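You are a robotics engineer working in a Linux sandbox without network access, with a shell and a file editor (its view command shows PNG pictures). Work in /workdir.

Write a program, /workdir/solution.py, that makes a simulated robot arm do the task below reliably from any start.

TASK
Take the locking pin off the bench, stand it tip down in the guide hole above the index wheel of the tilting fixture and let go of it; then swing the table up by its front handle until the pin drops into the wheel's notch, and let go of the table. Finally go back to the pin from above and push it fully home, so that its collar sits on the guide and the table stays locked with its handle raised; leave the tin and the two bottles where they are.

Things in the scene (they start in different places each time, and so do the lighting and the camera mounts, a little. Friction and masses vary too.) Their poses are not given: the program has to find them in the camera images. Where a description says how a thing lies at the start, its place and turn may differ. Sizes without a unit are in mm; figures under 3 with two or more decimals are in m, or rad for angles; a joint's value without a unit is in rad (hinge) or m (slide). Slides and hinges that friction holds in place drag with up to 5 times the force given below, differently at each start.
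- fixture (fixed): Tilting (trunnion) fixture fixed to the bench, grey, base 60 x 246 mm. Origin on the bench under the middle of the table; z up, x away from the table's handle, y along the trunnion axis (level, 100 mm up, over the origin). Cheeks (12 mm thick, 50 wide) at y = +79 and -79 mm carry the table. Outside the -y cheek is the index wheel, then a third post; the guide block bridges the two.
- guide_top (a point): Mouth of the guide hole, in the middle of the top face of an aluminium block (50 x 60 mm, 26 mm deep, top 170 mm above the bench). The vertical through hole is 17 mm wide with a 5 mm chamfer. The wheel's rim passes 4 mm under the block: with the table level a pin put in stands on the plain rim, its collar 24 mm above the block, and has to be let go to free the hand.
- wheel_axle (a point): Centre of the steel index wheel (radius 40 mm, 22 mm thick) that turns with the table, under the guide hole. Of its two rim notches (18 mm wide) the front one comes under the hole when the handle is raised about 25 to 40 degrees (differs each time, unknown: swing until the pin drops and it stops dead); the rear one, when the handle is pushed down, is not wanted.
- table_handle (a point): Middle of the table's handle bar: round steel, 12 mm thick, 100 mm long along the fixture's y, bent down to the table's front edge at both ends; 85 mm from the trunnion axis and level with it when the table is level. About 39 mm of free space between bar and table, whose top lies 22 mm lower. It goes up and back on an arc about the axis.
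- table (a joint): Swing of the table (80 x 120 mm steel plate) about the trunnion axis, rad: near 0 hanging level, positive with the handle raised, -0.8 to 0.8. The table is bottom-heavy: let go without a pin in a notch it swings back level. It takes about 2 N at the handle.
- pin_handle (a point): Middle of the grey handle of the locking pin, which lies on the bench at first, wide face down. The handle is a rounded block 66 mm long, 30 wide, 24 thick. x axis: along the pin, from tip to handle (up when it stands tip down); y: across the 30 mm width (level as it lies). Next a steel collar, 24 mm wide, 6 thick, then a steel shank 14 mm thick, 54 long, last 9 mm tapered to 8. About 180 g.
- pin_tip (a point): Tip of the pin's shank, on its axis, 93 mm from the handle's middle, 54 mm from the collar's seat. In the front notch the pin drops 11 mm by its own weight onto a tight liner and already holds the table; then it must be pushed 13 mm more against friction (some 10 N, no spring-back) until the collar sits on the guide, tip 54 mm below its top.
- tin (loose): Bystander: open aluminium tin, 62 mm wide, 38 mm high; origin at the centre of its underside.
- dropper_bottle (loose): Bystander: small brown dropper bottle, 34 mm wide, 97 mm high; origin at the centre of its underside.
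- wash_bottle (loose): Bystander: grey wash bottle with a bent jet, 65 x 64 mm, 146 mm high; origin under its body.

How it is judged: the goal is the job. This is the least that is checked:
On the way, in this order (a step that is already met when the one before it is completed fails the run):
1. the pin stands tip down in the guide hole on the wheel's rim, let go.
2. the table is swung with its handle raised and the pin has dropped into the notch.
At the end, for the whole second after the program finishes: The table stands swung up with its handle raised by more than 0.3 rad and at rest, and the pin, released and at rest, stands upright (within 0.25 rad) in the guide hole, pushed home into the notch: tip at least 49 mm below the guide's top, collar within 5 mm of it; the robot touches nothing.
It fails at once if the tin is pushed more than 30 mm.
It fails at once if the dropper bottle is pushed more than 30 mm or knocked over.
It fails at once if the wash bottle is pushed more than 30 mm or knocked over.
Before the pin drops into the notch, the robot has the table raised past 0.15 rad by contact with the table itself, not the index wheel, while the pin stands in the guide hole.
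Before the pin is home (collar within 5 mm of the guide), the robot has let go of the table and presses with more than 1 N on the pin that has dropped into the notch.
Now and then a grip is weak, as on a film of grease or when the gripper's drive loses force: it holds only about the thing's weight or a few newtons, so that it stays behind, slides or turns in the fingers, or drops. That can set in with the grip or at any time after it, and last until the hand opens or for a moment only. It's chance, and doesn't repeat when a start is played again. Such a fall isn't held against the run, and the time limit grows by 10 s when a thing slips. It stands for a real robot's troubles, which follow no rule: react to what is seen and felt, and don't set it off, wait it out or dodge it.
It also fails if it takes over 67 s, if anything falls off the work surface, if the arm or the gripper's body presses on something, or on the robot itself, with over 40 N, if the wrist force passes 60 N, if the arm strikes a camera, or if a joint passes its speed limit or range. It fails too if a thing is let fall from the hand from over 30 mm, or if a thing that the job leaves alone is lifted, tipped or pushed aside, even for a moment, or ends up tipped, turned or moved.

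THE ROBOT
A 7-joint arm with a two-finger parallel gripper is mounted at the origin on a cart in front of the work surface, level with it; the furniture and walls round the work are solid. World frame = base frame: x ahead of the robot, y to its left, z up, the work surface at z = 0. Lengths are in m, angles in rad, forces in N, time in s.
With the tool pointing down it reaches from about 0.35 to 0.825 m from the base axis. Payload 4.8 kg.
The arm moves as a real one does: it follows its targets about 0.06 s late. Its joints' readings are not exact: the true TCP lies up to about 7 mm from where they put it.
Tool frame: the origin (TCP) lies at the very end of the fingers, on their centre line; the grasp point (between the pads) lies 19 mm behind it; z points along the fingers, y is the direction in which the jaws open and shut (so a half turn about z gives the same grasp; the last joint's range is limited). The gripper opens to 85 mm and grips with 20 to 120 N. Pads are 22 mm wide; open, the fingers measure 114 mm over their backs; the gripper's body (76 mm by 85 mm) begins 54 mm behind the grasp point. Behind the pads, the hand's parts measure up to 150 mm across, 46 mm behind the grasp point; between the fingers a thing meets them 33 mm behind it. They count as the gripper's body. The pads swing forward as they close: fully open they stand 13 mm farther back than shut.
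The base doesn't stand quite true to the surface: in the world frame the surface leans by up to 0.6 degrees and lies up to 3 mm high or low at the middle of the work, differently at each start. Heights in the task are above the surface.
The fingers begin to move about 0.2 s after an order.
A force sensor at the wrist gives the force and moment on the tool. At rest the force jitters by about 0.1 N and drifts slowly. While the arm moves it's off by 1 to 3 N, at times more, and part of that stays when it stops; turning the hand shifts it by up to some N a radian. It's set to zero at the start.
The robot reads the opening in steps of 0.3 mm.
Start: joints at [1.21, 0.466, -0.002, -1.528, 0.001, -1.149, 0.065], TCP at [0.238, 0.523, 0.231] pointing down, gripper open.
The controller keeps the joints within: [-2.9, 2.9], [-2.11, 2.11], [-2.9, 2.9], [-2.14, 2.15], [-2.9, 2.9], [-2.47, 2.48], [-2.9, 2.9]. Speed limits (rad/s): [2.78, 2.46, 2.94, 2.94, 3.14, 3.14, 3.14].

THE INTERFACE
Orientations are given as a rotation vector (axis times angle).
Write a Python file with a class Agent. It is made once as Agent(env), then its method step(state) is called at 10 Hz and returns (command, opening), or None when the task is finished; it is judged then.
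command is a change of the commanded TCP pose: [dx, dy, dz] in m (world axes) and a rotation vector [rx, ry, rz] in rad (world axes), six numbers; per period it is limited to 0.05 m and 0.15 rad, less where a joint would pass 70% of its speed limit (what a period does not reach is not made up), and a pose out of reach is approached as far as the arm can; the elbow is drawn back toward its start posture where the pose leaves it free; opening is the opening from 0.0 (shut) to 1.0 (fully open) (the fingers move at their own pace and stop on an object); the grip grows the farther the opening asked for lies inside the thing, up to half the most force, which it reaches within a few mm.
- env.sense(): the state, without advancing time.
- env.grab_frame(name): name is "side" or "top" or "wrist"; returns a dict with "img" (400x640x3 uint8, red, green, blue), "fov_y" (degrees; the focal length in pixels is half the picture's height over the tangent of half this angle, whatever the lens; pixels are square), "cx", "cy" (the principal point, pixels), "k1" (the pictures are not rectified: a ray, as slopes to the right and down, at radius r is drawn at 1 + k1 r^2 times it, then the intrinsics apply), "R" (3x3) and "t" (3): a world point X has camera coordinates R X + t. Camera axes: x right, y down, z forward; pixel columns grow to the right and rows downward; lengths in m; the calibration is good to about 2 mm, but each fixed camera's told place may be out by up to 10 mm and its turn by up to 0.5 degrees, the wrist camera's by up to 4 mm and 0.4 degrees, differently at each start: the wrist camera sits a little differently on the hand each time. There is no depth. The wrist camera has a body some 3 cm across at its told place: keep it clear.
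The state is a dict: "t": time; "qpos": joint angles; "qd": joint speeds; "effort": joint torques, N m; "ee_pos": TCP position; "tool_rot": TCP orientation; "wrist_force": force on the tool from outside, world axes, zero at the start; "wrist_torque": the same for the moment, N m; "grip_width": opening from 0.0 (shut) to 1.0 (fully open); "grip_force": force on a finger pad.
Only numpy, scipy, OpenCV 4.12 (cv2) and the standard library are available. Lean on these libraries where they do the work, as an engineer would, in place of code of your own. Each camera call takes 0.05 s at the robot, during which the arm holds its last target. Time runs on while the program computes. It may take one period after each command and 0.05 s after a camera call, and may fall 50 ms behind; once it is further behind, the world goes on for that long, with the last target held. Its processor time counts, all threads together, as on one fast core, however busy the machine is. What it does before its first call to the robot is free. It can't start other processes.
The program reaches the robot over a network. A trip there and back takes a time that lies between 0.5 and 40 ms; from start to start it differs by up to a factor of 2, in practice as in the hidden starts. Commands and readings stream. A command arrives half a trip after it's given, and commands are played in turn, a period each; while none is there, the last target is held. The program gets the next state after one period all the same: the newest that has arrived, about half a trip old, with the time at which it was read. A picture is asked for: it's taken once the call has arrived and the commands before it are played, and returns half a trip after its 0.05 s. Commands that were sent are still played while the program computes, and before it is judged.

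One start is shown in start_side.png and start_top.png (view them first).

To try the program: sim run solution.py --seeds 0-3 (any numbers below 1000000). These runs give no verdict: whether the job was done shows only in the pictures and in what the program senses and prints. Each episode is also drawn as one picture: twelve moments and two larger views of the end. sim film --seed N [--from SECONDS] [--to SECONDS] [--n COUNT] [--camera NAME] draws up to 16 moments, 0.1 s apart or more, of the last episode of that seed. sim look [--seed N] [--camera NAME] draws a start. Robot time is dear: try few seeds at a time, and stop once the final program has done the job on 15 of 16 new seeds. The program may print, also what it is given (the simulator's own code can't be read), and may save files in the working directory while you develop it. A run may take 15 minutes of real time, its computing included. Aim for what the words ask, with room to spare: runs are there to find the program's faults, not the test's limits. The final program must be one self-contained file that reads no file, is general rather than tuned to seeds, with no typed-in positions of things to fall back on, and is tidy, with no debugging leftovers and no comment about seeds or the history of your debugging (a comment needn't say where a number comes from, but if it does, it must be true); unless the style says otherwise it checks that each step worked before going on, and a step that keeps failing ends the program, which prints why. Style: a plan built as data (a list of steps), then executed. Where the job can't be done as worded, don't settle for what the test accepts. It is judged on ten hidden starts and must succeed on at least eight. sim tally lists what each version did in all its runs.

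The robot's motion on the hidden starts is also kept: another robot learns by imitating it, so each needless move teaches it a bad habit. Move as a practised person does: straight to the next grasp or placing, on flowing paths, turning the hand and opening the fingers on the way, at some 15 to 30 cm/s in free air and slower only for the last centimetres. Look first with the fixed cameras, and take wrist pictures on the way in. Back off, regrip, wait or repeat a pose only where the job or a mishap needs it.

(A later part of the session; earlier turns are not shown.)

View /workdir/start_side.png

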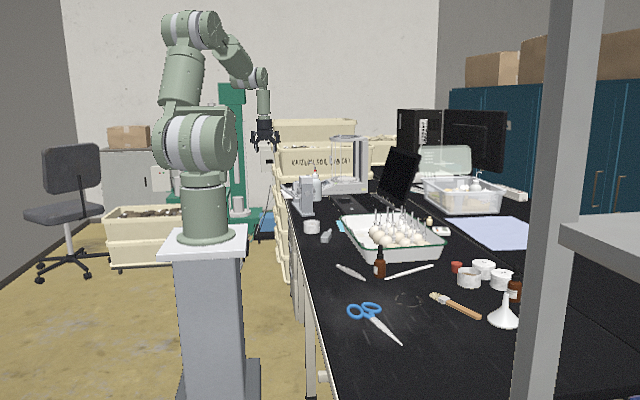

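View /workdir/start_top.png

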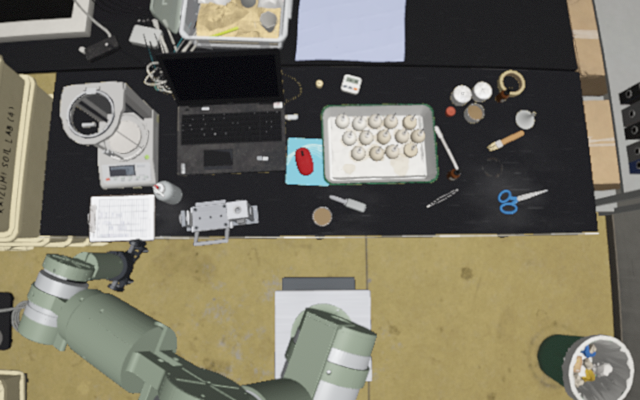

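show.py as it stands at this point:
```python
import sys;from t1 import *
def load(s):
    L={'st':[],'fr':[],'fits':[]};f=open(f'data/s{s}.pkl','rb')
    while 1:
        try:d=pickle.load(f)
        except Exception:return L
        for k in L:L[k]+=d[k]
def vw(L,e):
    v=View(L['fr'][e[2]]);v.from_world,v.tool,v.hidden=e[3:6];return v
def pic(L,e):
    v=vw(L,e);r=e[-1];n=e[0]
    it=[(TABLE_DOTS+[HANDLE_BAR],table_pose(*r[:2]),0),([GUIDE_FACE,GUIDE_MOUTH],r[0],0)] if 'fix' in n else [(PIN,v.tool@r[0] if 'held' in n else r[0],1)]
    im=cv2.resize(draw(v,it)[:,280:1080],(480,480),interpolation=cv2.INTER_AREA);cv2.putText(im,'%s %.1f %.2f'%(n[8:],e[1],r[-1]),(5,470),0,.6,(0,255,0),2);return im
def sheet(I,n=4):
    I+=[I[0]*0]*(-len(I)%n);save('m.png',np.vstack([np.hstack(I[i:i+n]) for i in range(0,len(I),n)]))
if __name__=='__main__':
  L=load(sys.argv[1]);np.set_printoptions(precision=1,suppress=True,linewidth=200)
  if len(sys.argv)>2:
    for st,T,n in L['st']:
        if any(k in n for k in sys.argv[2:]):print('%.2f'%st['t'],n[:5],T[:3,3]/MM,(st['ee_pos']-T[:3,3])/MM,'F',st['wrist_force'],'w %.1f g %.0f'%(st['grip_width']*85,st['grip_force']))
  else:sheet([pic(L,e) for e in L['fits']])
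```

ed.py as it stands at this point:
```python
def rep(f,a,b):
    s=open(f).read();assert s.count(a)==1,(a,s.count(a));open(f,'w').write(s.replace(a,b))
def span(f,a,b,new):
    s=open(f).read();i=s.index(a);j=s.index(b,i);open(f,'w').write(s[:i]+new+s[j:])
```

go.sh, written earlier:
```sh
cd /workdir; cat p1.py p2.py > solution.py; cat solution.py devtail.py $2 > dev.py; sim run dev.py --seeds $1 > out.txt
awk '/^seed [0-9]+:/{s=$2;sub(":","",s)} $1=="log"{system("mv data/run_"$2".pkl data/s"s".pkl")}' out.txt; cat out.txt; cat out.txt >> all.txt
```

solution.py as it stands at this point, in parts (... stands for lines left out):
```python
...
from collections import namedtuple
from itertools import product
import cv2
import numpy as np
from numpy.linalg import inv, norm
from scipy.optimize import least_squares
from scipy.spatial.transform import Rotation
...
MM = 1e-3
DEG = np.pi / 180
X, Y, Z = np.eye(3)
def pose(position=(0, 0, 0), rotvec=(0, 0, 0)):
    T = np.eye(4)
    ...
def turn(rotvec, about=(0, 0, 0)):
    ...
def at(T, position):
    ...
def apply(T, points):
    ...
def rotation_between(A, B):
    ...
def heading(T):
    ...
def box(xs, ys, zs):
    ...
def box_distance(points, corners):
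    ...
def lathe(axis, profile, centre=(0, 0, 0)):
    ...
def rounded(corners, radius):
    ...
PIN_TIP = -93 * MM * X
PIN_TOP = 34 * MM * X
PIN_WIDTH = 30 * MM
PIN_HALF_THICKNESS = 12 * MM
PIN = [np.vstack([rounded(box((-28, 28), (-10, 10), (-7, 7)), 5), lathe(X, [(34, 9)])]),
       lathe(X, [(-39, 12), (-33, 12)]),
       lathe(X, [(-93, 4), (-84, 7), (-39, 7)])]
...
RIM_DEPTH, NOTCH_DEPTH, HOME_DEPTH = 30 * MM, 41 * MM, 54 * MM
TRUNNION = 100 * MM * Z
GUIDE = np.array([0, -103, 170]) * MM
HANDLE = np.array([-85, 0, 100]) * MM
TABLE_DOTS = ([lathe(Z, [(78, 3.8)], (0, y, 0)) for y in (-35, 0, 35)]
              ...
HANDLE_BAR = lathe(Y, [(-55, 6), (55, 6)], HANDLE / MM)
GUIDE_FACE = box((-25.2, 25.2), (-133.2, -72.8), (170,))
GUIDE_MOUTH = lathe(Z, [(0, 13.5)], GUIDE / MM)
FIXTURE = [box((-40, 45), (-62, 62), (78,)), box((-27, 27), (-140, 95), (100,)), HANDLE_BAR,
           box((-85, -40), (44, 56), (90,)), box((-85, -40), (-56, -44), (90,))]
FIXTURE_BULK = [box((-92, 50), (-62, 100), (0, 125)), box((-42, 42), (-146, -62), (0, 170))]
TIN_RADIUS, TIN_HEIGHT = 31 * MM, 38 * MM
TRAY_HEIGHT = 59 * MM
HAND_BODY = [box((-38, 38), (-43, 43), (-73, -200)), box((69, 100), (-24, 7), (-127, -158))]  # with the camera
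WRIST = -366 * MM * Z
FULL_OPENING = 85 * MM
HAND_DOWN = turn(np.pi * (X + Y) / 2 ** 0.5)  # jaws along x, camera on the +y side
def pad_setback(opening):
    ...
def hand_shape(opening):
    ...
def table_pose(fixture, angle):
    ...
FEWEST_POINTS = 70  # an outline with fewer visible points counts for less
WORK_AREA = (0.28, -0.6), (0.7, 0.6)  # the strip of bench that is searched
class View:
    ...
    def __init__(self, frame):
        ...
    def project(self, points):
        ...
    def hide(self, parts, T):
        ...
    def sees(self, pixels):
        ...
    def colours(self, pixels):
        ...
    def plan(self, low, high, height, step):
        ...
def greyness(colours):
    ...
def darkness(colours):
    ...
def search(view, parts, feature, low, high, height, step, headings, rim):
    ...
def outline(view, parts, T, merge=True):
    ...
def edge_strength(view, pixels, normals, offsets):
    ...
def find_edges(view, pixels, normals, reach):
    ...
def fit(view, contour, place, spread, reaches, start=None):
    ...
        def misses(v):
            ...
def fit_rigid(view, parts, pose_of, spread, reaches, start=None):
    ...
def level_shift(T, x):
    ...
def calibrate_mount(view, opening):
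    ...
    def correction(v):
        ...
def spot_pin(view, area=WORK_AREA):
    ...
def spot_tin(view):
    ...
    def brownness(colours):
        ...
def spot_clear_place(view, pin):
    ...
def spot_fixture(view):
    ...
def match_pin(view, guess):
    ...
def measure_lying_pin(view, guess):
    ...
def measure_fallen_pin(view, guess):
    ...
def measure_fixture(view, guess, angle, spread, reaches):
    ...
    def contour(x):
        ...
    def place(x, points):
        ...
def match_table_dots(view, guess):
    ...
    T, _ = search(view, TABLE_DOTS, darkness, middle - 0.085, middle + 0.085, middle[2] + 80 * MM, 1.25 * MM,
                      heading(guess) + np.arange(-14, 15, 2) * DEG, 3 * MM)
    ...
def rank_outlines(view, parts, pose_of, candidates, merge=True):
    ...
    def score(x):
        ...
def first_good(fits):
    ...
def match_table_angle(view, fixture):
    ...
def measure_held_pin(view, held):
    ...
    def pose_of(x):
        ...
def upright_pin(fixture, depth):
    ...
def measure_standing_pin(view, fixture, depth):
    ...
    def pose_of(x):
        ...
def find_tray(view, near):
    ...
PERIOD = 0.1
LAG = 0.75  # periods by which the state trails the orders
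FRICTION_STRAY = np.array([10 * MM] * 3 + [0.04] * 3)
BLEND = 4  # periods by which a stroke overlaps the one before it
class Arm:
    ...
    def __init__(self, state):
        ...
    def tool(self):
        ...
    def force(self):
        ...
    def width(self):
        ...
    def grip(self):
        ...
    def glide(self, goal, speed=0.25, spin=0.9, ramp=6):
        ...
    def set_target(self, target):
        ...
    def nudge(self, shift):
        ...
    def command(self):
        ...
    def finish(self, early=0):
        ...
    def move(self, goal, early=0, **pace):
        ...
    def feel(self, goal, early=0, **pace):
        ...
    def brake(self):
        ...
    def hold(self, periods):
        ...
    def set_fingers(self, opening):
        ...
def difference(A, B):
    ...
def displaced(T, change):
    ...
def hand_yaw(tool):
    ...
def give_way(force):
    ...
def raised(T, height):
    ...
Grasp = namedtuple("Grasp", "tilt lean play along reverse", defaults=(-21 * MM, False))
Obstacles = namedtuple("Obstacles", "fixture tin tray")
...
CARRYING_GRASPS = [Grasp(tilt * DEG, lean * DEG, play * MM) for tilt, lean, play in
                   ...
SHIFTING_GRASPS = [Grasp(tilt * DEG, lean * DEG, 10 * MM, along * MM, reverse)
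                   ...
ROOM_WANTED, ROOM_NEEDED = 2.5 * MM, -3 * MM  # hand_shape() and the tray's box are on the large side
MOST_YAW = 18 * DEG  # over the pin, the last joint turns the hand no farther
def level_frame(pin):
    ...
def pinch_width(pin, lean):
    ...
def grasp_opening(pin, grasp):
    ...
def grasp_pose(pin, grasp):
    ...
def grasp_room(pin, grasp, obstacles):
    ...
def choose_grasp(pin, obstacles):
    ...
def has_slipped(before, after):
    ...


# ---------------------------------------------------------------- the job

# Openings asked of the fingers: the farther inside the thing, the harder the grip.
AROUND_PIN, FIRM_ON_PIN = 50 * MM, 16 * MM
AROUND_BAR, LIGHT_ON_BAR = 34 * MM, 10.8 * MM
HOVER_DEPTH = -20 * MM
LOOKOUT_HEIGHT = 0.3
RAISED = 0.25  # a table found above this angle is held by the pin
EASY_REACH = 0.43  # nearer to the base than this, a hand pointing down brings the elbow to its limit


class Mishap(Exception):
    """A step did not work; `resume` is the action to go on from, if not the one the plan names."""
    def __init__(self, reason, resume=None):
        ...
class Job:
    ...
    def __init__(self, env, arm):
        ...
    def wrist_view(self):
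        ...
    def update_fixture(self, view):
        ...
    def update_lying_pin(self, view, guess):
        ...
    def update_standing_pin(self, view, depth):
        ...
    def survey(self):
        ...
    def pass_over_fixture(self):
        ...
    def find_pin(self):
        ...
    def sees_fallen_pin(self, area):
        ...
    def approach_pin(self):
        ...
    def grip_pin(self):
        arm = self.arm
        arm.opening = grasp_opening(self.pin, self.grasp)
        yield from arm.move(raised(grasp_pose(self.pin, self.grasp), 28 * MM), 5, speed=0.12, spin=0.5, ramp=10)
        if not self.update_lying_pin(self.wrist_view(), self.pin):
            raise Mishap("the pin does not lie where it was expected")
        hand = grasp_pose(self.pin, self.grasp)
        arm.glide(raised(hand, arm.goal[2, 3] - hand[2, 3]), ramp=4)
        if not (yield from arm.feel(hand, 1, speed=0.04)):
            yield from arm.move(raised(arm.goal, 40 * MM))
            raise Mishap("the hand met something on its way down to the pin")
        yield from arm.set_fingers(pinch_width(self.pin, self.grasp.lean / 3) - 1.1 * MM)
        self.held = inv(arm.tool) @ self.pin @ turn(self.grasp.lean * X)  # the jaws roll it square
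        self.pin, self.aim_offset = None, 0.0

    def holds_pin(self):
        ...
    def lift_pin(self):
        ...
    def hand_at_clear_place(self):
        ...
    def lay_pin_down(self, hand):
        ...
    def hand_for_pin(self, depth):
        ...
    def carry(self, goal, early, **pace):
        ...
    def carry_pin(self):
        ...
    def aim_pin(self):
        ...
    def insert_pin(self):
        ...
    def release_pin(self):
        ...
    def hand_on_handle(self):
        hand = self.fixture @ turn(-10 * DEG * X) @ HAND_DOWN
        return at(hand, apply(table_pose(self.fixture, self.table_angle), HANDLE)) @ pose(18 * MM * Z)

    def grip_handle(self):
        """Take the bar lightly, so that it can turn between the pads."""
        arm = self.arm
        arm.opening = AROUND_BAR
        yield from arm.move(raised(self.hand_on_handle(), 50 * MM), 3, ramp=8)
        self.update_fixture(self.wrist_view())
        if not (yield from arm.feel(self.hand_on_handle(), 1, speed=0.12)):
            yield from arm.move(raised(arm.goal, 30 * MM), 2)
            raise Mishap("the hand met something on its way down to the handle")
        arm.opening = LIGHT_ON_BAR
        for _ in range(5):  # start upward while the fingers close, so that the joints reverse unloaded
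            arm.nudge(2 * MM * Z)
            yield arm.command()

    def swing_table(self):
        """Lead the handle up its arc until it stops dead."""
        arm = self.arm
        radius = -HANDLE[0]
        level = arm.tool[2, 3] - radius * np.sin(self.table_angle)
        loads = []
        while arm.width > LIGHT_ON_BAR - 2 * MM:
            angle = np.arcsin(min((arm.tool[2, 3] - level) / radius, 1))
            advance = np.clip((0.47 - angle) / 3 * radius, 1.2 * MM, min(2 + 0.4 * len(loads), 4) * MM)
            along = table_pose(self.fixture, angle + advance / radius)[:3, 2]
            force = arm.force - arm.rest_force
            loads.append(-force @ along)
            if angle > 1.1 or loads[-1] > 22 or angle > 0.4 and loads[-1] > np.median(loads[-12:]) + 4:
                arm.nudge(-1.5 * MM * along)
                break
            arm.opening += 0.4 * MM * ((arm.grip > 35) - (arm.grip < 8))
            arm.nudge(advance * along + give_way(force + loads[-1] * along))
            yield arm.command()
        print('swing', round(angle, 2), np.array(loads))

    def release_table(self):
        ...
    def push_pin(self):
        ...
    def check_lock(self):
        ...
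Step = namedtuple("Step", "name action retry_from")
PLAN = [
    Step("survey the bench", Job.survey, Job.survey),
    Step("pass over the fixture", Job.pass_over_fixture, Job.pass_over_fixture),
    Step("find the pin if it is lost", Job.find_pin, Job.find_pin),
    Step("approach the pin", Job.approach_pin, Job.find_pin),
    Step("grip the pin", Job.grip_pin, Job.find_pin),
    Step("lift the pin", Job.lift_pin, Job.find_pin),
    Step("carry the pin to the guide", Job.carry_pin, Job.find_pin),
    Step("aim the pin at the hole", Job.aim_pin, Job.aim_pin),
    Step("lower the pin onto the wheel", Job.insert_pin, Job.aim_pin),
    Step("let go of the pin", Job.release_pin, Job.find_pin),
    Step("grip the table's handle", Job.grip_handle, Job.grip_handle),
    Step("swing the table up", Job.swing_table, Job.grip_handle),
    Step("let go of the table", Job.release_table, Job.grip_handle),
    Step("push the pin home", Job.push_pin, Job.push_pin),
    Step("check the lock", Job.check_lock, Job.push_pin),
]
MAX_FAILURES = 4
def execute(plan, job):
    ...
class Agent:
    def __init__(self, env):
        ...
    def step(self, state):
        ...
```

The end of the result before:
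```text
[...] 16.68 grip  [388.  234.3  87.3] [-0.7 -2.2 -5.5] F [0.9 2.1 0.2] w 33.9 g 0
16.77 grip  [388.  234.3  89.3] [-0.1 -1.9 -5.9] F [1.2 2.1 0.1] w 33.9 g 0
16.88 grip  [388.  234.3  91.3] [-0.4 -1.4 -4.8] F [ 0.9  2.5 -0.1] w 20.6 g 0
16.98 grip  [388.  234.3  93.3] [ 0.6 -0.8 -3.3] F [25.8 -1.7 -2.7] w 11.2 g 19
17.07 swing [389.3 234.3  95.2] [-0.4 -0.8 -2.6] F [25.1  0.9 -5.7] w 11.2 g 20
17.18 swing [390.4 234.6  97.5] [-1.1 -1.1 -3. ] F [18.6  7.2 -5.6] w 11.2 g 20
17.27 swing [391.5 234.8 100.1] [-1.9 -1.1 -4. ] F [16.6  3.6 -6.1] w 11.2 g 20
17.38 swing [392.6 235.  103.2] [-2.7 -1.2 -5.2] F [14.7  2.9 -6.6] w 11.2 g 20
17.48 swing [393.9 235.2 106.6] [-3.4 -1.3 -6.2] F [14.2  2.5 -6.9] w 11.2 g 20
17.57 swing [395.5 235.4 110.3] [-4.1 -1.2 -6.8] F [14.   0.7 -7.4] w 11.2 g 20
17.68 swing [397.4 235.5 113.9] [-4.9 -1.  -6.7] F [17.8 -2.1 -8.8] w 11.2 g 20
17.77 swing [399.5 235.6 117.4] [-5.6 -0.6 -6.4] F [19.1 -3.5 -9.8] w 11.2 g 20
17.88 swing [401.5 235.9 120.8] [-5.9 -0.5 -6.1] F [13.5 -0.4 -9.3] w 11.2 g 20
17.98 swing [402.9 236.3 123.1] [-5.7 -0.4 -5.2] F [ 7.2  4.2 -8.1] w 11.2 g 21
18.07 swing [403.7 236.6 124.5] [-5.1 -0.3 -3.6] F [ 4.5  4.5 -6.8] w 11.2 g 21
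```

```bash
cd /workdir; python3 - <<'E'
from show import *
for s in range(27):
    L=load(s);S=[(a,T) for a,T,n in L['st'] if 'handle' in n and a['grip_force']>5]
    if not S:continue
    a,T=S[0];e=[e for e in L['fits'] if 'fix' in e[0] and e[1]<a['t']][-1];f,ang,_=e[-1];v=vw(L,e)
    b,su=fit_rigid(v,[HANDLE_BAR],lambda x:table_pose(f,ang)@pose(x),[.003,.001,.001],(3,2))
    r=[b_ for b_,_,n in L['st'] if b_['t']<a['t']-.15][-1]
    print(s,'Fx %.0f'%((a['wrist_force']-r['wrist_force'])@f[:3,0]),'track x %.1f'%((a['ee_pos']-T[:3,3])@f[:3,0]/MM),'bar refit',((inv(table_pose(f,ang))@b)[:3,3]/MM).round(1),'ang %.2f'%ang)
E
```

```text
0 Fx 32 track x -0.1 bar refit [ 0.1  0.2 -0.7] ang -0.01
1 Fx 23 track x 0.3 bar refit [ 0.1 -0.1 -0.2] ang 0.07
2 Fx -2 track x 0.1 bar refit [ 0.   0.1 -0.1] ang 0.06
4 Fx 11 track x 0.2 bar refit [ 0.1  0.2 -0.7] ang 0.01
5 Fx 3 track x 0.1 bar refit [ 0.   0.2 -0.3] ang -0.01
6 Fx 1 track x 0.3 bar refit [ 0.1  0.  -0.2] ang 0.11
7 Fx 3 track x 0.1 bar refit [ 0.   0.3 -0.2] ang -0.01
8 Fx 13 track x -0.0 bar refit [ 0.   0.4 -0.5] ang 0.00
9 Fx 10 track x 0.0 bar refit [ 0.1  0.  -0.3] ang 0.08
10 Fx -1 track x 0.5 bar refit [ 0.   0.3 -0.1] ang 0.07
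11 Fx 1 track x 0.0 bar refit [ 0.1  0.  -0.2] ang 0.09
12 Fx 16 track x 0.2 bar refit [ 0.   0.4 -0.7] ang 0.00
14 Fx 23 track x 0.2 bar refit [ 0.   0.4 -0.7] ang 0.01
15 Fx 38 track x 0.1 bar refit [ 0.1  0.2 -0.2] ang 0.05
16 Fx 4 track x -0.0 bar refit [ 0.   0.3 -0.6] ang 0.00
17 Fx -0 track x -0.1 bar refit [ 0.   0.1 -0.2] ang 0.04
18 Fx 22 track x 0.1 bar refit [ 0.   0.4 -0.4] ang -0.01
19 Fx 12 track x 0.3 bar refit [ 0.  -0.  -0.2] ang -0.00
21 Fx -4 track x 0.1 bar refit [ 0.   0.3 -0.5] ang 0.03
22 Fx 4 track x 0.1 bar refit [ 0.1 -0.2 -0.3] ang 0.11
23 Fx 17 track x -0.3 bar refit [ 0.   0.2 -0.3] ang 0.00
24 Fx 5 track x 0.3 bar refit [ 0.   0.2 -0.2] ang -0.00
25 Fx 20 track x 0.3 bar refit [ 0.2  0.4 -0.2] ang 0.10
26 Fx 6 track x 0.9 bar refit [-0.  -0.5 -0. ] ang 0.03
```

```bash
cd /workdir; python3 - <<'E'
from ed import *
import re
rep('p2.py',"self.grasp.lean / 3) - 1.1 * MM","0.75 * self.grasp.lean) - MM")
rep('p2.py',"self.table_angle), HANDLE)) @ pose(18","self.table_angle), HANDLE + BAR_BIAS)) @ pose(18")
rep('p2.py',"HOVER_DEPTH = -20 * MM\n","BAR_BIAS = 0.7 * MM * X  # the bar is felt a little nearer to the table than it is seen\nHOVER_DEPTH = -20 * MM\n")
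span('p2.py',"        arm.opening = LIGHT_ON_BAR\n","    def swing_table",'''        # Close the last mm slowly and let the bar centre the hand. Start upward meanwhile, so that the
        # joints reverse before they are loaded.
        for slack in (6, 4, 2.5, 1.5, 0.7, 0, 0, 0):
            arm.opening = LIGHT_ON_BAR + slack * MM
            arm.nudge(give_way((arm.force - arm.rest_force) * (1, 1, 0)) + MM * Z)
            yield arm.command()

''')
rep('p2.py',"angle + advance / radius","angle + 2 * advance / radius")
rep('p2.py',"min(2 + 0.4 * len(loads), 4)","min(1.5 + 0.5 * len(loads), 4)")
rep('p2.py',"            arm.opening += 0.4 * MM * ((arm.grip > 35) - (arm.grip < 8))\n","            arm.opening += 0.4 * MM * ((arm.grip > 35) - (arm.grip < 8))  # keep the grip light but sure\n")
s=open('p2.py').read();s=re.sub(r" *print\('(swing|push)'.*\n","",s);open('p2.py','w').write(s)
E
bash go.sh 15,18,27,28 | grep 'seed.*(\|peaks\|done\|maxF\| s, '; python3 show.py 15 handle swing | tail -n +24; sed -n '/^# -* motion/,$p' solution.py; awk 'length>120' solution.py; python3 -m pyflakes solution.py
```

```text
seed 15: ran (28.27 s, 0.43 s of it while the program computed)
  peaks (forces smoothed over 0.04 s; joint_speed as a share of its limit): {'wrist_N': 25.55, 'joint_speed': 0.52}
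    done: the pin is home and the table is locked at 0.45 rad
    maxF {'lift the pin': 27, "grip the table's handle": 15, 'swing the table up': 22, 'let go of the table': 15, 'push the pin home': 21}
seed 18: ran (28.17 s, 0.53 s of it while the program computed)
  peaks (forces smoothed over 0.04 s; joint_speed as a share of its limit): {'wrist_N': 20.34, 'joint_speed': 0.46}
    done: the pin is home and the table is locked at 0.36 rad
    maxF {'lift the pin': 17, "grip the table's handle": 10, 'swing the table up': 19, 'let go of the table': 12, 'push the pin home': 18}
seed 27: ran (28.17 s, 0.42 s of it while the program computed)
  peaks (forces smoothed over 0.04 s; joint_speed as a share of its limit): {'wrist_N': 26.68, 'joint_speed': 0.54}
    done: the pin is home and the table is locked at 0.38 rad
    maxF {'lift the pin': 16, "grip the table's handle": 9, 'swing the table up': 29, 'let go of the table': 14, 'push the pin home': 21}
seed 28: ran (29.15 s, 0.42 s of it while the program computed)
  peaks (forces smoothed over 0.04 s; joint_speed as a share of its limit): {'wrist_N': 27.32, 'joint_speed': 0.51}
    done: the pin is home and the table is locked at 0.56 rad
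    maxF {'lift the pin': 23, "grip the table's handle": 12, 'swing the table up': 15, 'let go of the table': 27, 'push the pin home': 22}
16.68 grip  [317.7 272.3  81.9] [-1.3 -1.4  3.8] F [-1.1 -0.1 -0. ] w 33.9 g 0
16.78 grip  [317.7 272.3  82.3] [-1.4 -1.9 -1.8] F [-0.8  0.1 -0.7] w 33.9 g 0
16.88 grip  [317.7 272.3  83.3] [-0.9 -1.4 -3.4] F [-0.4 -0.2 -0.2] w 33.9 g 0
16.98 grip  [317.7 272.3  84.3] [-0.5 -0.8 -3.5] F [-0.3 -0.2  0.3] w 33.9 g 0
17.08 grip  [317.7 272.3  85.3] [ 0.1  0.3 -2.6] F [-0.5  0.1 -0.1] w 20.6 g 0
17.18 grip  [317.7 272.3  86.3] [ 0.6  1.2 -1.6] F [-0.4  0.7 -0.3] w 14.8 g 0
17.28 grip  [317.7 272.3  87.3] [-0.1  0.5 -1.1] F [-1.   0.2 -0.3] w 13.2 g 0
17.38 grip  [317.8 272.3  88.3] [-0.7 -0.1 -1.4] F [ 2.   2.2 -0.8] w 12.2 g 1
17.48 grip  [318.4 272.4  89.3] [-1.2 -0.2 -2. ] F [14.6  1.4 -2. ] w 11.7 g 8
17.58 swing [319.6 272.5  90.7] [-2.4 -0.3 -2.8] F [21.7  2.8 -2.9] w 11.2 g 20
17.68 swing [320.8 272.5  92.5] [-3.5 -0.2 -3.7] F [20.5 -0.3 -3.8] w 11.2 g 20
17.78 swing [321.3 272.8  95. ] [-3.8 -0.7 -4.7] F [ 3.9  8.2 -3.7] w 11.2 g 20
17.88 swing [321.9 273.1  97.9] [-4.2 -1.1 -5.9] F [-0.1  9.2 -3.6] w 11.2 g 20
17.98 swing [323.2 273.  101.2] [-5.2 -0.9 -6.8] F [11.9 -0.8 -3.6] w 11.2 g 20
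18.08 swing [324.8 272.8 104.9] [-6.3 -0.6 -7.6] F [12.9 -4.5 -6.1] w 11.2 g 20
18.18 swing [326.4 272.7 108.6] [-7.  -0.6 -7.9] F [ 7.5 -2.1 -6.1] w 11.2 g 20
18.28 swing [327.9 272.6 112.3] [-7.5 -0.6 -8. ] F [ 3.3 -0.2 -5.9] w 11.2 g 20
18.38 swing [329.4 272.6 116. ] [-7.9 -0.5 -7.9] F [-2.  -1.9 -4.2] w 11.2 g 21
18.48 swing [330.4 272.3 119.3] [-7.3 -0.3 -6.8] F [-12.7  -4.7   0.9] w 11.2 g 21
18.58 swing [330.9 272.  121.3] [-6.3 -0.  -5.2] F [-11.7  -5.9   0.2] w 11.2 g 21
18.68 swing [331.3 271.7 122.5] [-5.4  0.2 -3.4] F [-6.2 -6.9 -0.7] w 11.2 g 20
18.78 swing [331.8 271.5 123.6] [-5.   0.5 -2.6] F [-4.3 -6.5 -2.4] w 11.2 g 20
18.88 swing [332.3 271.4 124.6] [-5.   0.5 -2.6] F [-4.4 -3.4 -2.8] w 11.2 g 20
18.98 swing [332.7 271.3 125.8] [-4.9  0.6 -2.8] F [-8.  -1.7 -0.2] w 11.2 g 20
19.08 swing [333.1 271.2 126.9] [-4.8  0.6 -2.8] F [-7.9 -1.6 -0.3] w 11.2 g 20
19.18 swing [333.6 271.1 128. ] [-4.6  0.7 -2.7] F [-4.2 -1.7  1.3] w 11.2 g 20
19.28 swing [334.2 271.1 129.1] [-4.5  0.7 -2.5] F [-5.  -1.6 -0.9] w 11.2 g 20
19.38 swing [334.7 271.  130.2] [-4.2  0.7 -2.3] F [-7.4 -0.2 -0.5] w 11.2 g 20
19.48 swing [335.3 271.  131.3] [-4.   0.7 -2.3] F [-7.2  0.8 -0.5] w 11.2 g 20
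19.58 swing [335.8 271.1 132.3] [-3.9  0.6 -2.3] F [-7.4  1.6 -0.8] w 11.2 g 20
19.68 swing [336.4 271.1 133.4] [-3.8  0.6 -2.2] F [-6.4  1.7 -1.1] w 11.2 g 20
19.78 swing [337.1 271.1 134.4] [-3.7  0.5 -2.1] F [-6.4  2.2 -0.8] w 11.2 g 20
19.88 swing [337.7 271.2 135.4] [-3.6  0.4 -2.1] F [-7.2  3.  -1.7] w 11.2 g 20
19.98 swing [338.4 271.3 136.4] [-3.5  0.3 -2. ] F [-6.4  3.5 -0.9] w 11.2 g 20
20.08 swing [339.  271.3 137.4] [-3.3  0.2 -1.9] F [-6.9  4.1 -2. ] w 11.2 g 20
20.18 swing [339.7 271.5 138.4] [-3.2  0.  -1.9] F [-6.6  4.6 -1.2] w 11.2 g 20
20.28 swing [340.4 271.6 139.4] [-3.1 -0.2 -1.8] F [-7.3  5.4 -2.1] w 11.2 g 20
20.38 swing [341.2 271.8 140.4] [-3.1 -0.4 -1.7] F [-7.6  6.  -4.9] w 11.2 g 20
# ---------------------------------------------------------------- motion

PERIOD = 0.1
LAG = 0.75  # periods by which the state trails the orders
FRICTION_STRAY = np.array([10 * MM] * 3 + [0.04] * 3)
BLEND = 4  # periods by which a stroke overlaps the one before it


class Arm:
    """Sums smooth, overlapping strokes into one command a period. Its waits are generators of commands."""

    def __init__(self, state):
        self.state = state
        self.base = self.goal = self.target = self.tool
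        self.change = np.zeros(6)
        self.strokes = []
        self.opening = FULL_OPENING
        self.rest_force = self.force  # the sensor's reading out of contact, as last seen by feel()

    @property
    def tool(self):
        return pose(self.state["ee_pos"], self.state["tool_rot"])

    @property
    def force(self):
        return np.array(self.state["wrist_force"])

    @property
    def width(self):
        return self.state["grip_width"] * FULL_OPENING

    @property
    def grip(self):
        return float(self.state["grip_force"])

    def glide(self, goal, speed=0.25, spin=0.9, ramp=6):
        """Add a stroke from the last goal to a new one."""
        shift, rotation = goal[:3, 3] - self.goal[:3, 3], rotation_between(self.goal, goal)
        swivel = hand_yaw(goal) - hand_yaw(self.goal)
        if abs(swivel) > 2.5 and swivel * rotation[2] < 0:  # the short way would pass the last joint's limit
            rotation *= 1 - 2 * np.pi / norm(rotation)
        periods = max(1, round(max(norm(shift) / speed, norm(rotation) / spin) / PERIOD))
        pace = np.convolve(np.ones(periods), np.hanning(ramp + 2)[1:-1])
        self.strokes.append((np.r_[shift, rotation], [0, *np.cumsum(pace) / pace.sum()]))
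        self.goal = goal

    def set_target(self, target):
        """Drop all strokes and go to the target in the next period."""
        self.base = self.goal = target
        self.strokes = []

    def nudge(self, shift):
        """Shift the whole remaining motion within the next period."""
        self.base, self.goal = pose(shift) @ self.base, pose(shift) @ self.goal

    def command(self):
        target = self.base
        for stroke, progress in self.strokes:
            if len(progress) > 1:
                progress.pop(0)
            target = displaced(target, progress[0] * stroke)
        # Joint friction keeps the arm some mm off its orders; more than that is motion lost at a limit.
        stray = difference(self.target, self.tool) + LAG * self.change
        lost = stray - np.clip(stray, -FRICTION_STRAY, FRICTION_STRAY)
        self.change = difference(self.target, target) - 0.4 * lost
        self.target = target
        return self.change, self.opening / FULL_OPENING

    def finish(self, early=0):
        while any(len(progress) > 1 + early for _, progress in self.strokes):
            yield self.command()

    def move(self, goal, early=0, **pace):
        self.glide(goal, **pace)
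        yield from self.finish(early)

    def feel(self, goal, early=0, **pace):
        """Move, but stop on meeting something; tell whether the goal was reached."""
        self.rest_force = self.force
        for command in self.move(goal, early, **pace):
            yield command
            if norm(self.force - self.rest_force) > 10:
                self.set_target(raised(self.tool, 3 * MM))
                yield self.command()
                return False
            self.rest_force += np.clip(0.3 * (self.force - self.rest_force), -0.3, 0.3)
        return True

    def brake(self):
        """Drop all strokes and coast to a stop."""
        self.set_target(self.target)
        self.goal = displaced(self.target, 1.5 * self.change)
        self.strokes = [(1.5 * self.change, [0, 0.5, 0.83, 1])]

    def hold(self, periods):
        for _ in range(periods):
            yield self.command()

    def set_fingers(self, opening):
        """Order an opening and wait until the fingers are there or have stopped on something."""
        self.opening = opening
        yield from self.hold(3)
        for _ in range(10):
            before = self.width
            if abs(before - opening) < MM:
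                return
            yield self.command()
            if abs(self.width - before) < 0.5 * MM:
                return


def difference(A, B):
    return np.r_[B[:3, 3] - A[:3, 3], rotation_between(A, B)]


def displaced(T, change):
    return at(turn(change[3:]) @ T, T[:3, 3] + change[:3])


def hand_yaw(tool):
    """Turn of the hand about the vertical from HAND_DOWN, counted within the last joint's range."""
    return (np.arctan2(tool[1, 1], tool[0, 1]) + 280 * DEG) % (2 * np.pi) - 280 * DEG


def give_way(force):
    """The small step that relieves a contact force."""
    size = norm(force)
    return force / max(size, 1e-6) * np.clip((size - 2) * 0.05 * MM, 0, 1.5 * MM)


def raised(T, height):
    return pose(height * Z) @ T


# ---------------------------------------------------------------- grasping the pin

# tilt: toward the handle's end; lean: sideways; play: opening beyond the handle's width;
# along: place on the pin's axis; reverse: camera on the handle's side instead of the tip's.
Grasp = namedtuple("Grasp", "tilt lean play along reverse", defaults=(-21 * MM, False))
Obstacles = namedtuple("Obstacles", "fixture tin tray")

# The hand tilts back over the pin's handle, so that it still points downward once the pin is upright.
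# Beside the tray it also leans away from it. In order of preference:
CARRYING_GRASPS = [Grasp(tilt * DEG, lean * DEG, play * MM) for tilt, lean, play in
                   ((30, 0, 20), (30, 5, 14), (25, 9, 11), (20, 12, 10), (15, 14, 9))]
# Grasps that only serve to move a badly placed pin to a clear patch of bench.
SHIFTING_GRASPS = [Grasp(tilt * DEG, lean * DEG, 10 * MM, along * MM, reverse)
                   for along in (-21, 0, 15) for reverse in (False, True)
                   for tilt, lean in ((0, 0), (20, 0), (-20, 0), (0, 7), (0, -7), (0, 14), (0, -14))]
ROOM_WANTED, ROOM_NEEDED = 2.5 * MM, -3 * MM  # hand_shape() and the tray's box are on the large side
MOST_YAW = 18 * DEG  # over the pin, the last joint turns the hand no farther


def level_frame(pin):
    """The lying pin's frame with z up, and the height of its axis above the bench."""
    on_wide_face = abs(pin[2, 2]) > 0.7
    return pose(pin[:3, 3], heading(pin) * Z), PIN_HALF_THICKNESS if on_wide_face else PIN_WIDTH / 2


def pinch_width(pin, lean):
    """Width of the lying pin's handle between jaws that lean by this much."""
    return np.ptp(apply(inv(level_frame(pin)[0] @ turn(lean * X)) @ pin, PIN[0])[:, 1])


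def grasp_opening(pin, grasp):
    return pinch_width(pin, grasp.lean) + grasp.play


def grasp_pose(pin, grasp):
    """Tool pose with the pads on the pin's handle, just clear of the bench."""
    frame, height = level_frame(pin)
    hand = turn(grasp.lean * X) @ turn((np.pi + grasp.tilt) * Y) @ turn(grasp.reverse * np.pi * Z)
    lowest = min(apply(hand, np.vstack(hand_shape(width)))[:, 2].min()
                 for width in (PIN_WIDTH, grasp_opening(pin, grasp)))
    clearance = np.interp(abs(grasp.lean), (0, 14 * DEG), (4.4 * MM, 3.3 * MM))  # leaning, one pad is higher
    return frame @ at(hand, np.array([grasp.along, 0, clearance - height - lowest]))


def grasp_room(pin, grasp, obstacles):
    """Least distance from the hand to the things around the pin; negative where it can't be got there."""
    tool = grasp_pose(pin, grasp)
    if not MOST_YAW - np.pi < hand_yaw(tool) <= MOST_YAW or norm(apply(tool, WRIST)[:2]) < 0.35:
        return -1.0
    shares = np.linspace(0, 0.5, 4)[:, None, None, None]
    hand = apply(tool, np.vstack([(shares * part + (1 - shares) * part[:, None]).reshape(-1, 3)
                                  for part in hand_shape(grasp_opening(pin, grasp)) + HAND_BODY]))
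    distances = [box_distance(apply(inv(obstacles.fixture), hand), bulk) for bulk in FIXTURE_BULK]
    if obstacles.tray is not None:
        distances.append(box_distance(hand, obstacles.tray))
    if obstacles.tin is not None:
        distances.append(np.maximum(norm(hand[:, :2] - obstacles.tin, axis=1) - TIN_RADIUS, hand[:, 2] - TIN_HEIGHT))
    return np.min(distances)


def choose_grasp(pin, obstacles):
    """The first grasp with room to spare, else the roomiest that will do, else None."""
    for grasps in (CARRYING_GRASPS, SHIFTING_GRASPS):
        rooms = [min(grasp_room(pin, grasp, obstacles), ROOM_WANTED) for grasp in grasps]
        if max(rooms) > ROOM_NEEDED:
            return grasps[np.argmax(rooms)]
    return None


def has_slipped(before, after):
    return norm(apply(before, PIN_TIP) - apply(after, PIN_TIP)) > 10 * MM


# ---------------------------------------------------------------- the job

# Openings asked of the fingers: the farther inside the thing, the harder the grip.
AROUND_PIN, FIRM_ON_PIN = 50 * MM, 16 * MM
AROUND_BAR, LIGHT_ON_BAR = 34 * MM, 10.8 * MM
BAR_BIAS = 0.7 * MM * X  # the bar is felt a little nearer to the table than it is seen
HOVER_DEPTH = -20 * MM
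LOOKOUT_HEIGHT = 0.3
RAISED = 0.25  # a table found above this angle is held by the pin
EASY_REACH = 0.43  # nearer to the base than this, a hand pointing down brings the elbow to its limit


class Mishap(Exception):
    """A step did not work; `resume` is the action to go on from, if not the one the plan names."""

    def __init__(self, reason, resume=None):
        super().__init__(reason)
        self.resume = resume


class Job:
    """What is known about the scene, and the actions the plan is made of."""

    def __init__(self, env, arm):
        self.env, self.arm = env, arm
        self.start = arm.tool
        self.tool_in_camera = self.mount_correction = None
        self.fixture = self.tin = self.clear_place = self.bench_height = None
        self.table_angle = 0.0
        self.pin_fell = False
        self.aim_offset = 0.0  # toward the camera, the direction in which the tip is seen least well
        self.pin = None  # in the world; None while it is in the hand or lost
        self.held = self.grasp = None  # the pin in the tool frame, and how it was taken

    # ---- looking

    def wrist_view(self):
        view = View(self.env.grab_frame("wrist"))
        view.tool = inv(view.from_world) @ self.tool_in_camera
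        view.from_world = self.mount_correction @ view.from_world
        view.hide(hand_shape(self.arm.width), view.tool)
< truncated lines 303-365 >
...aise Mishap("the pin is nowhere to be seen")

    def sees_fallen_pin(self, area):
        view = self.wrist_view()
        if self.update_standing_pin(view, RIM_DEPTH):
            raise Mishap("the pin stands in the guide after all", Job.release_pin)
        view.hide(FIXTURE + [GUIDE_FACE], self.fixture)
        guess, score = spot_pin(view, area)
        return score > 0.45 and self.update_lying_pin(view, match_pin(view, guess))

    # ---- the pin, from the bench to the guide

    def approach_pin(self):
        """Look at the pin and what is around it on the way in, and choose the grasp."""
        self.arm.opening = AROUND_PIN
        lookout = level_frame(self.pin)[0] @ pose(0.1 * Z, (np.pi + CARRYING_GRASPS[0].tilt) * Y)
        if not -70 * DEG < hand_yaw(lookout) <= MOST_YAW:
            yaw = MOST_YAW - (MOST_YAW - hand_yaw(lookout)) % np.pi
            lookout = at(turn(yaw * Z) @ HAND_DOWN, apply(self.pin, PIN_TIP / 3) + 0.12 * Z) @ pose(-25 * MM * X)
        if norm(self.pin[:2, 3] - apply(self.fixture, GUIDE)[:2]) < 0.18:
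            lookout[2, 3] = 0.2
        yield from self.arm.move(lookout, 4, ramp=10)
        view = self.wrist_view()
        if not self.update_lying_pin(view, match_pin(view, self.pin)):
            raise Mishap("the pin does not lie where it was expected")
        if self.bench_height is None:
            self.bench_height = self.pin[2, 3] - PIN_HALF_THICKNESS
        elif (tin := spot_tin(view)) is not None:
            self.tin = tin
        tray = find_tray(view, np.r_[self.pin[:2, 3], self.bench_height])
        self.grasp = choose_grasp(self.pin, Obstacles(self.fixture, self.tin, tray))
        if self.grasp is None:
            raise Mishap("there is no room for the hand beside the pin")

    def grip_pin(self):
        arm = self.arm
        arm.opening = grasp_opening(self.pin, self.grasp)
        yield from arm.move(raised(grasp_pose(self.pin, self.grasp), 28 * MM), 5, speed=0.12, spin=0.5, ramp=10)
        if not self.update_lying_pin(self.wrist_view(), self.pin):
            raise Mishap("the pin does not lie where it was expected")
        hand = grasp_pose(self.pin, self.grasp)
        arm.glide(raised(hand, arm.goal[2, 3] - hand[2, 3]), ramp=4)
        if not (yield from arm.feel(hand, 1, speed=0.04)):
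            yield from arm.move(raised(arm.goal, 40 * MM))
            raise Mishap("the hand met something on its way down to the pin")
        yield from arm.set_fingers(pinch_width(self.pin, 0.75 * self.grasp.lean) - MM)
        self.held = inv(arm.tool) @ self.pin @ turn(self.grasp.lean * X)  # the jaws roll it square
        self.pin, self.aim_offset = None, 0.0

    def holds_pin(self):
        return self.arm.width > FIRM_ON_PIN + 4 * MM

    def lift_pin(self):
        arm = self.arm
        taken_at = arm.goal
        arm.glide(raised(taken_at, 0.07), speed=0.18)
        yield from arm.hold(1)
        arm.opening = FIRM_ON_PIN  # squeezing drives the pads forward, so not while the pin is on the bench
        yield from arm.finish(2)
        if self.grasp in SHIFTING_GRASPS:
            yield from self.lay_pin_down(self.hand_at_clear_place())
            raise Mishap("the pin lay badly and has been moved to a clear place")
        view = self.wrist_view()
        held, support = measure_held_pin(view, self.held)
        if self.holds_pin() and support > 0.55 and not has_slipped(self.held, held):
            self.held = held
        elif not self.holds_pin() or self.update_lying_pin(view, level_frame(taken_at @ self.held)[0]):
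            raise Mishap("the pin stayed behind")
        else:
            yield from self.lay_pin_down(taken_at)
            raise Mishap("the pin slipped in the fingers")

    def hand_at_clear_place(self):
        middle = np.r_[self.clear_place, self.bench_height + PIN_HALF_THICKNESS + 3 * MM]
        return grasp_pose(pose(middle, -105 * DEG * Z) @ pose(-PIN_TIP / 3), self.grasp)

    def lay_pin_down(self, hand):
        """Lower the pin in an easy grip, so that the bench can turn it level if it hangs, and let go."""
        arm = self.arm
        yield from self.carry(raised(hand, 0.07), 2)
        if self.grasp not in SHIFTING_GRASPS:
            arm.opening = arm.width
        yield from arm.feel(raised(hand, 3 * MM), speed=0.05)
        yield from arm.set_fingers(arm.width + 12 * MM)
        yield from arm.move(raised(hand, 0.08), BLEND)

    def hand_for_pin(self, depth):
        """Tool pose that holds the pin upright at a depth in the guide, with the hand out over the table."""
        return upright_pin(self.fixture, depth) @ pose(self.aim_offset * Z) @ inv(self.held)

    def carry(self, goal, early, **pace):
        for command in self.arm.move(goal, early, **pace):
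            yield command
            if not self.holds_pin():
                self.arm.brake()
                raise Mishap("the pin dropped", Job.find_pin)

    def carry_pin(self):
        """Turn the pin upright on an arc that keeps the wrist from folding in toward the base."""
        hover = self.hand_for_pin(HOVER_DEPTH)
        way = difference(self.arm.goal, hover)
        passing = at(HAND_DOWN, self.arm.goal[:3, 3] + way[:3] * (0.4, 0.4, 0.5))
        passing[0, 3] = max(passing[0, 3], EASY_REACH)
        yield from self.carry(passing, 7, spin=1.1, ramp=8)
        yield from self.carry(pose(-0.07 * way[:3] * (1, 1, 0) / norm(way[:2]) + 8 * MM * Z) @ hover, 7,
                              spin=1.0, ramp=8)

    def aim_pin(self):
        """Hold the tip over the hole and see both in one picture."""
        yield from self.carry(self.hand_for_pin(HOVER_DEPTH), 1, speed=0.18, ramp=8)
        view = self.wrist_view()
        held, support = measure_held_pin(view, self.held)
        if support < 0.5:
            yield from self.carry(at(self.arm.goal, np.r_[self.clear_place, self.arm.goal[2, 3]]), 8)
            yield from self.lay_pin_down(self.hand_at_clear_place())
            raise Mishap("the pin can't be made out in the fingers", Job.find_pin)
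        if has_slipped(self.held, held):
            self.held = held
            raise Mishap("the pin shifted in the fingers")
        # Against this cluttered background the pin's distance is unsure: take only its shift across the view.
        sight = apply(held, PIN_TIP) - inv(self.tool_in_camera)[:3, 3]
        shift = apply(held, PIN_TIP) - apply(self.held, PIN_TIP)
        self.held = pose(shift - sight * (shift @ sight) / (sight @ sight)) @ self.held
        view.hide(PIN, view.tool @ held)
        self.update_fixture(view)

    def insert_pin(self):
        """Lower the pin to the wheel's rim, letting the hole steer it."""
        arm = self.arm
        yield from self.carry(self.hand_for_pin(-5 * MM), 2, speed=0.05, ramp=4)
        rest, on_rim = arm.force, self.hand_for_pin(RIM_DEPTH)[2, 3]
        for _ in range(50):
            force, left = arm.force - rest, arm.tool[2, 3] - on_rim
            if left < 3.5 * MM or force[2] > 7:
                break
            running_free = 8 * MM < left < 24 * MM and norm(force) < 3
            arm.nudge(give_way(force * (1, 1, 0)) - (2.2 if running_free else 1.4) * MM * Z)
            yield arm.command()
        if force[2] > 7:
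            arm.set_target(raised(arm.target, 4 * MM))
            yield arm.command()
        if left > 12 * MM and not self.update_standing_pin(self.wrist_view(), RIM_DEPTH):
            self.aim_offset = -self.aim_offset - 5 * MM * (self.aim_offset >= 0)  # -5, +5, -10 mm
            raise Mishap("the tip missed the hole")

    def release_pin(self):
        arm = self.arm
        yield from arm.set_fingers(62 * MM)
        yield from arm.move(arm.goal @ pose(-60 * MM * Z), 3, speed=0.2)
        if not self.update_standing_pin(self.wrist_view(), RIM_DEPTH):
            raise Mishap("the pin does not stand in the guide")

    # ---- the table

    def hand_on_handle(self):
        hand = self.fixture @ turn(-10 * DEG * X) @ HAND_DOWN
        return at(hand, apply(table_pose(self.fixture, self.table_angle), HANDLE + BAR_BIAS)) @ pose(18 * MM * Z)

    def grip_handle(self):
        """Take the bar lightly, so that it can turn between the pads."""
        arm = self.arm
        arm.opening = AROUND_BAR
        yield from arm.move(raised(self.hand_on_handle(), 50 * MM), 3, ramp=8)
        self.update_fixture(self.wrist_view())
        if not (yield from arm.feel(self.hand_on_handle(), 1, speed=0.12)):
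            yield from arm.move(raised(arm.goal, 30 * MM), 2)
            raise Mishap("the hand met something on its way down to the handle")
        # Close the last mm slowly and let the bar centre the hand. Start upward meanwhile, so that the
        # joints reverse before they are loaded.
        for slack in (6, 4, 2.5, 1.5, 0.7, 0, 0, 0):
            arm.opening = LIGHT_ON_BAR + slack * MM
            arm.nudge(give_way((arm.force - arm.rest_force) * (1, 1, 0)) + MM * Z)
            yield arm.command()

    def swing_table(self):
        """Lead the handle up its arc until it stops dead."""
        arm = self.arm
        radius = -HANDLE[0]
        level = arm.tool[2, 3] - radius * np.sin(self.table_angle)
        loads = []
        while arm.width > LIGHT_ON_BAR - 2 * MM:
            angle = np.arcsin(min((arm.tool[2, 3] - level) / radius, 1))
            advance = np.clip((0.47 - angle) / 3 * radius, 1.2 * MM, min(1.5 + 0.5 * len(loads), 4) * MM)
            along = table_pose(self.fixture, angle + 2 * advance / radius)[:3, 2]
            force = arm.force - arm.rest_force
            loads.append(-force @ along)
            if angle > 1.1 or loads[-1] > 22 or angle > 0.4 and loads[-1] > np.median(loads[-12:]) + 4:
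                arm.nudge(-1.5 * MM * along)
                break
            arm.opening += 0.4 * MM * ((arm.grip > 35) - (arm.grip < 8))  # keep the grip light but sure
            arm.nudge(advance * along + give_way(force + loads[-1] * along))
            yield arm.command()

    def release_table(self):
        """Open gradually, so that the outer finger lets the table down onto the pin; see that it stays up."""
        arm = self.arm
        for arm.opening in np.linspace(LIGHT_ON_BAR, AROUND_BAR + 4 * MM, 6)[1:]:
            yield arm.command()
        yield from arm.move(arm.goal @ pose(-50 * MM * Z), 2, speed=0.2)
        view = self.wrist_view()
        self.table_angle = match_table_angle(view, self.fixture)
        self.update_fixture(view)
        if self.table_angle < RAISED:
            yield from self.arm.hold(6)
            self.table_angle = match_table_angle(self.wrist_view(), self.fixture)
            raise Mishap("the table swung back")

    # ---- the pin, home

    def push_pin(self):
        arm = self.arm
        arm.opening = 0
        hand = self.fixture @ HAND_DOWN
        above = apply(upright_pin(self.fixture, NOTCH_DEPTH), PIN_TOP) + 35 * MM * Z
        yield from arm.move(at(hand, above + (arm.goal[:3, 3] - above) * (0.5, 0.5, 0)), BLEND + 1)
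        yield from arm.move(at(hand, above), 1, speed=0.18)
        view = self.wrist_view()
        if not self.update_standing_pin(view, NOTCH_DEPTH):
            raise Mishap("the pin is not seen in the guide")
        view.hide(PIN, self.pin)
        self.update_fixture(view)
        home = apply(upright_pin(self.fixture, HOME_DEPTH), PIN_TOP)[2]
        top = np.r_[apply(self.pin, PIN_TOP)[:2], home + HOME_DEPTH - NOTCH_DEPTH]
        yield from arm.feel(at(hand, top + 3 * MM * Z), 2, speed=0.08)
        loads, seated = [0.0], False
        while not seated and (left := arm.tool[2, 3] - home) > -7 * MM and loads[-1] < 38:
            sideways = give_way((arm.force - arm.rest_force) * (1, 1, 0))
            arm.nudge(sideways - (1 if left > 3 * MM else 0.4) * MM * Z)
            yield arm.command()
            loads.append((arm.force - arm.rest_force)[2])
            seated = left < 4.5 * MM and loads[-1] > np.median(loads[-7:]) + 4.5
        arm.nudge(MM * Z)
        yield from arm.move(raised(arm.goal, 40 * MM), speed=0.2)
        if not seated:
            raise Mishap("the collar did not come down on the guide")

    def check_lock(self):
        yield from self.arm.hold(1)
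        view = self.wrist_view()
        self.table_angle = match_table_angle(view, self.fixture)
        if not self.update_standing_pin(view, HOME_DEPTH):
            raise Mishap("the pin is not seen home in the guide")
        view.hide(PIN, self.pin)
        self.update_fixture(view)
        if self.table_angle < RAISED:
            raise Mishap("the table is not raised", Job.grip_handle)


# ---------------------------------------------------------------- the plan

Step = namedtuple("Step", "name action retry_from")

PLAN = [
    Step("survey the bench", Job.survey, Job.survey),
    Step("pass over the fixture", Job.pass_over_fixture, Job.pass_over_fixture),
    Step("find the pin if it is lost", Job.find_pin, Job.find_pin),
    Step("approach the pin", Job.approach_pin, Job.find_pin),
    Step("grip the pin", Job.grip_pin, Job.find_pin),
    Step("lift the pin", Job.lift_pin, Job.find_pin),
    Step("carry the pin to the guide", Job.carry_pin, Job.find_pin),
    Step("aim the pin at the hole", Job.aim_pin, Job.aim_pin),
    Step("lower the pin onto the wheel", Job.insert_pin, Job.aim_pin),
    Step("let go of the pin", Job.release_pin, Job.find_pin),
    Step("grip the table's handle", Job.grip_handle, Job.grip_handle),
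    Step("swing the table up", Job.swing_table, Job.grip_handle),
    Step("let go of the table", Job.release_table, Job.grip_handle),
    Step("push the pin home", Job.push_pin, Job.push_pin),
    Step("check the lock", Job.check_lock, Job.push_pin),
]
MAX_FAILURES = 4


def execute(plan, job):
    """Run the steps in turn, going back after a mishap; yields the robot's commands."""
    actions = [step.action for step in plan]
    failures = [0] * len(plan)
    index = 0
    while index < len(plan):
        step = plan[index]
        try:
            yield from step.action(job)
            index += 1
        except Mishap as mishap:
            print(f"{job.arm.state['t']:.1f} s, {step.name}: {mishap}")
            failures[index] += 1
            if failures[index] == MAX_FAILURES:
                print(f"giving up: '{step.name}' failed {MAX_FAILURES} times")
                yield from job.arm.finish()
                return
            index = actions.index(mishap.resume or step.retry_from)
    print(f"done: the pin is home and the table is locked at {job.table_angle:.2f} rad")


class Agent:
    def __init__(self, env):
        self.env = env
        self.arm = self.commands = None

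    def step(self, state):
        if self.arm is None:
            self.arm = Arm(state)
            self.commands = execute(PLAN, Job(self.env, self.arm))
        self.arm.state = state
        return next(self.commands, None)
    return first_good(fit_rigid(view, parts, pose_of, [0.15, 0.15, 0.5, 0.7 * MM, 0.7 * MM, 3 * MM], (8, 5, 3, 2), start)
```

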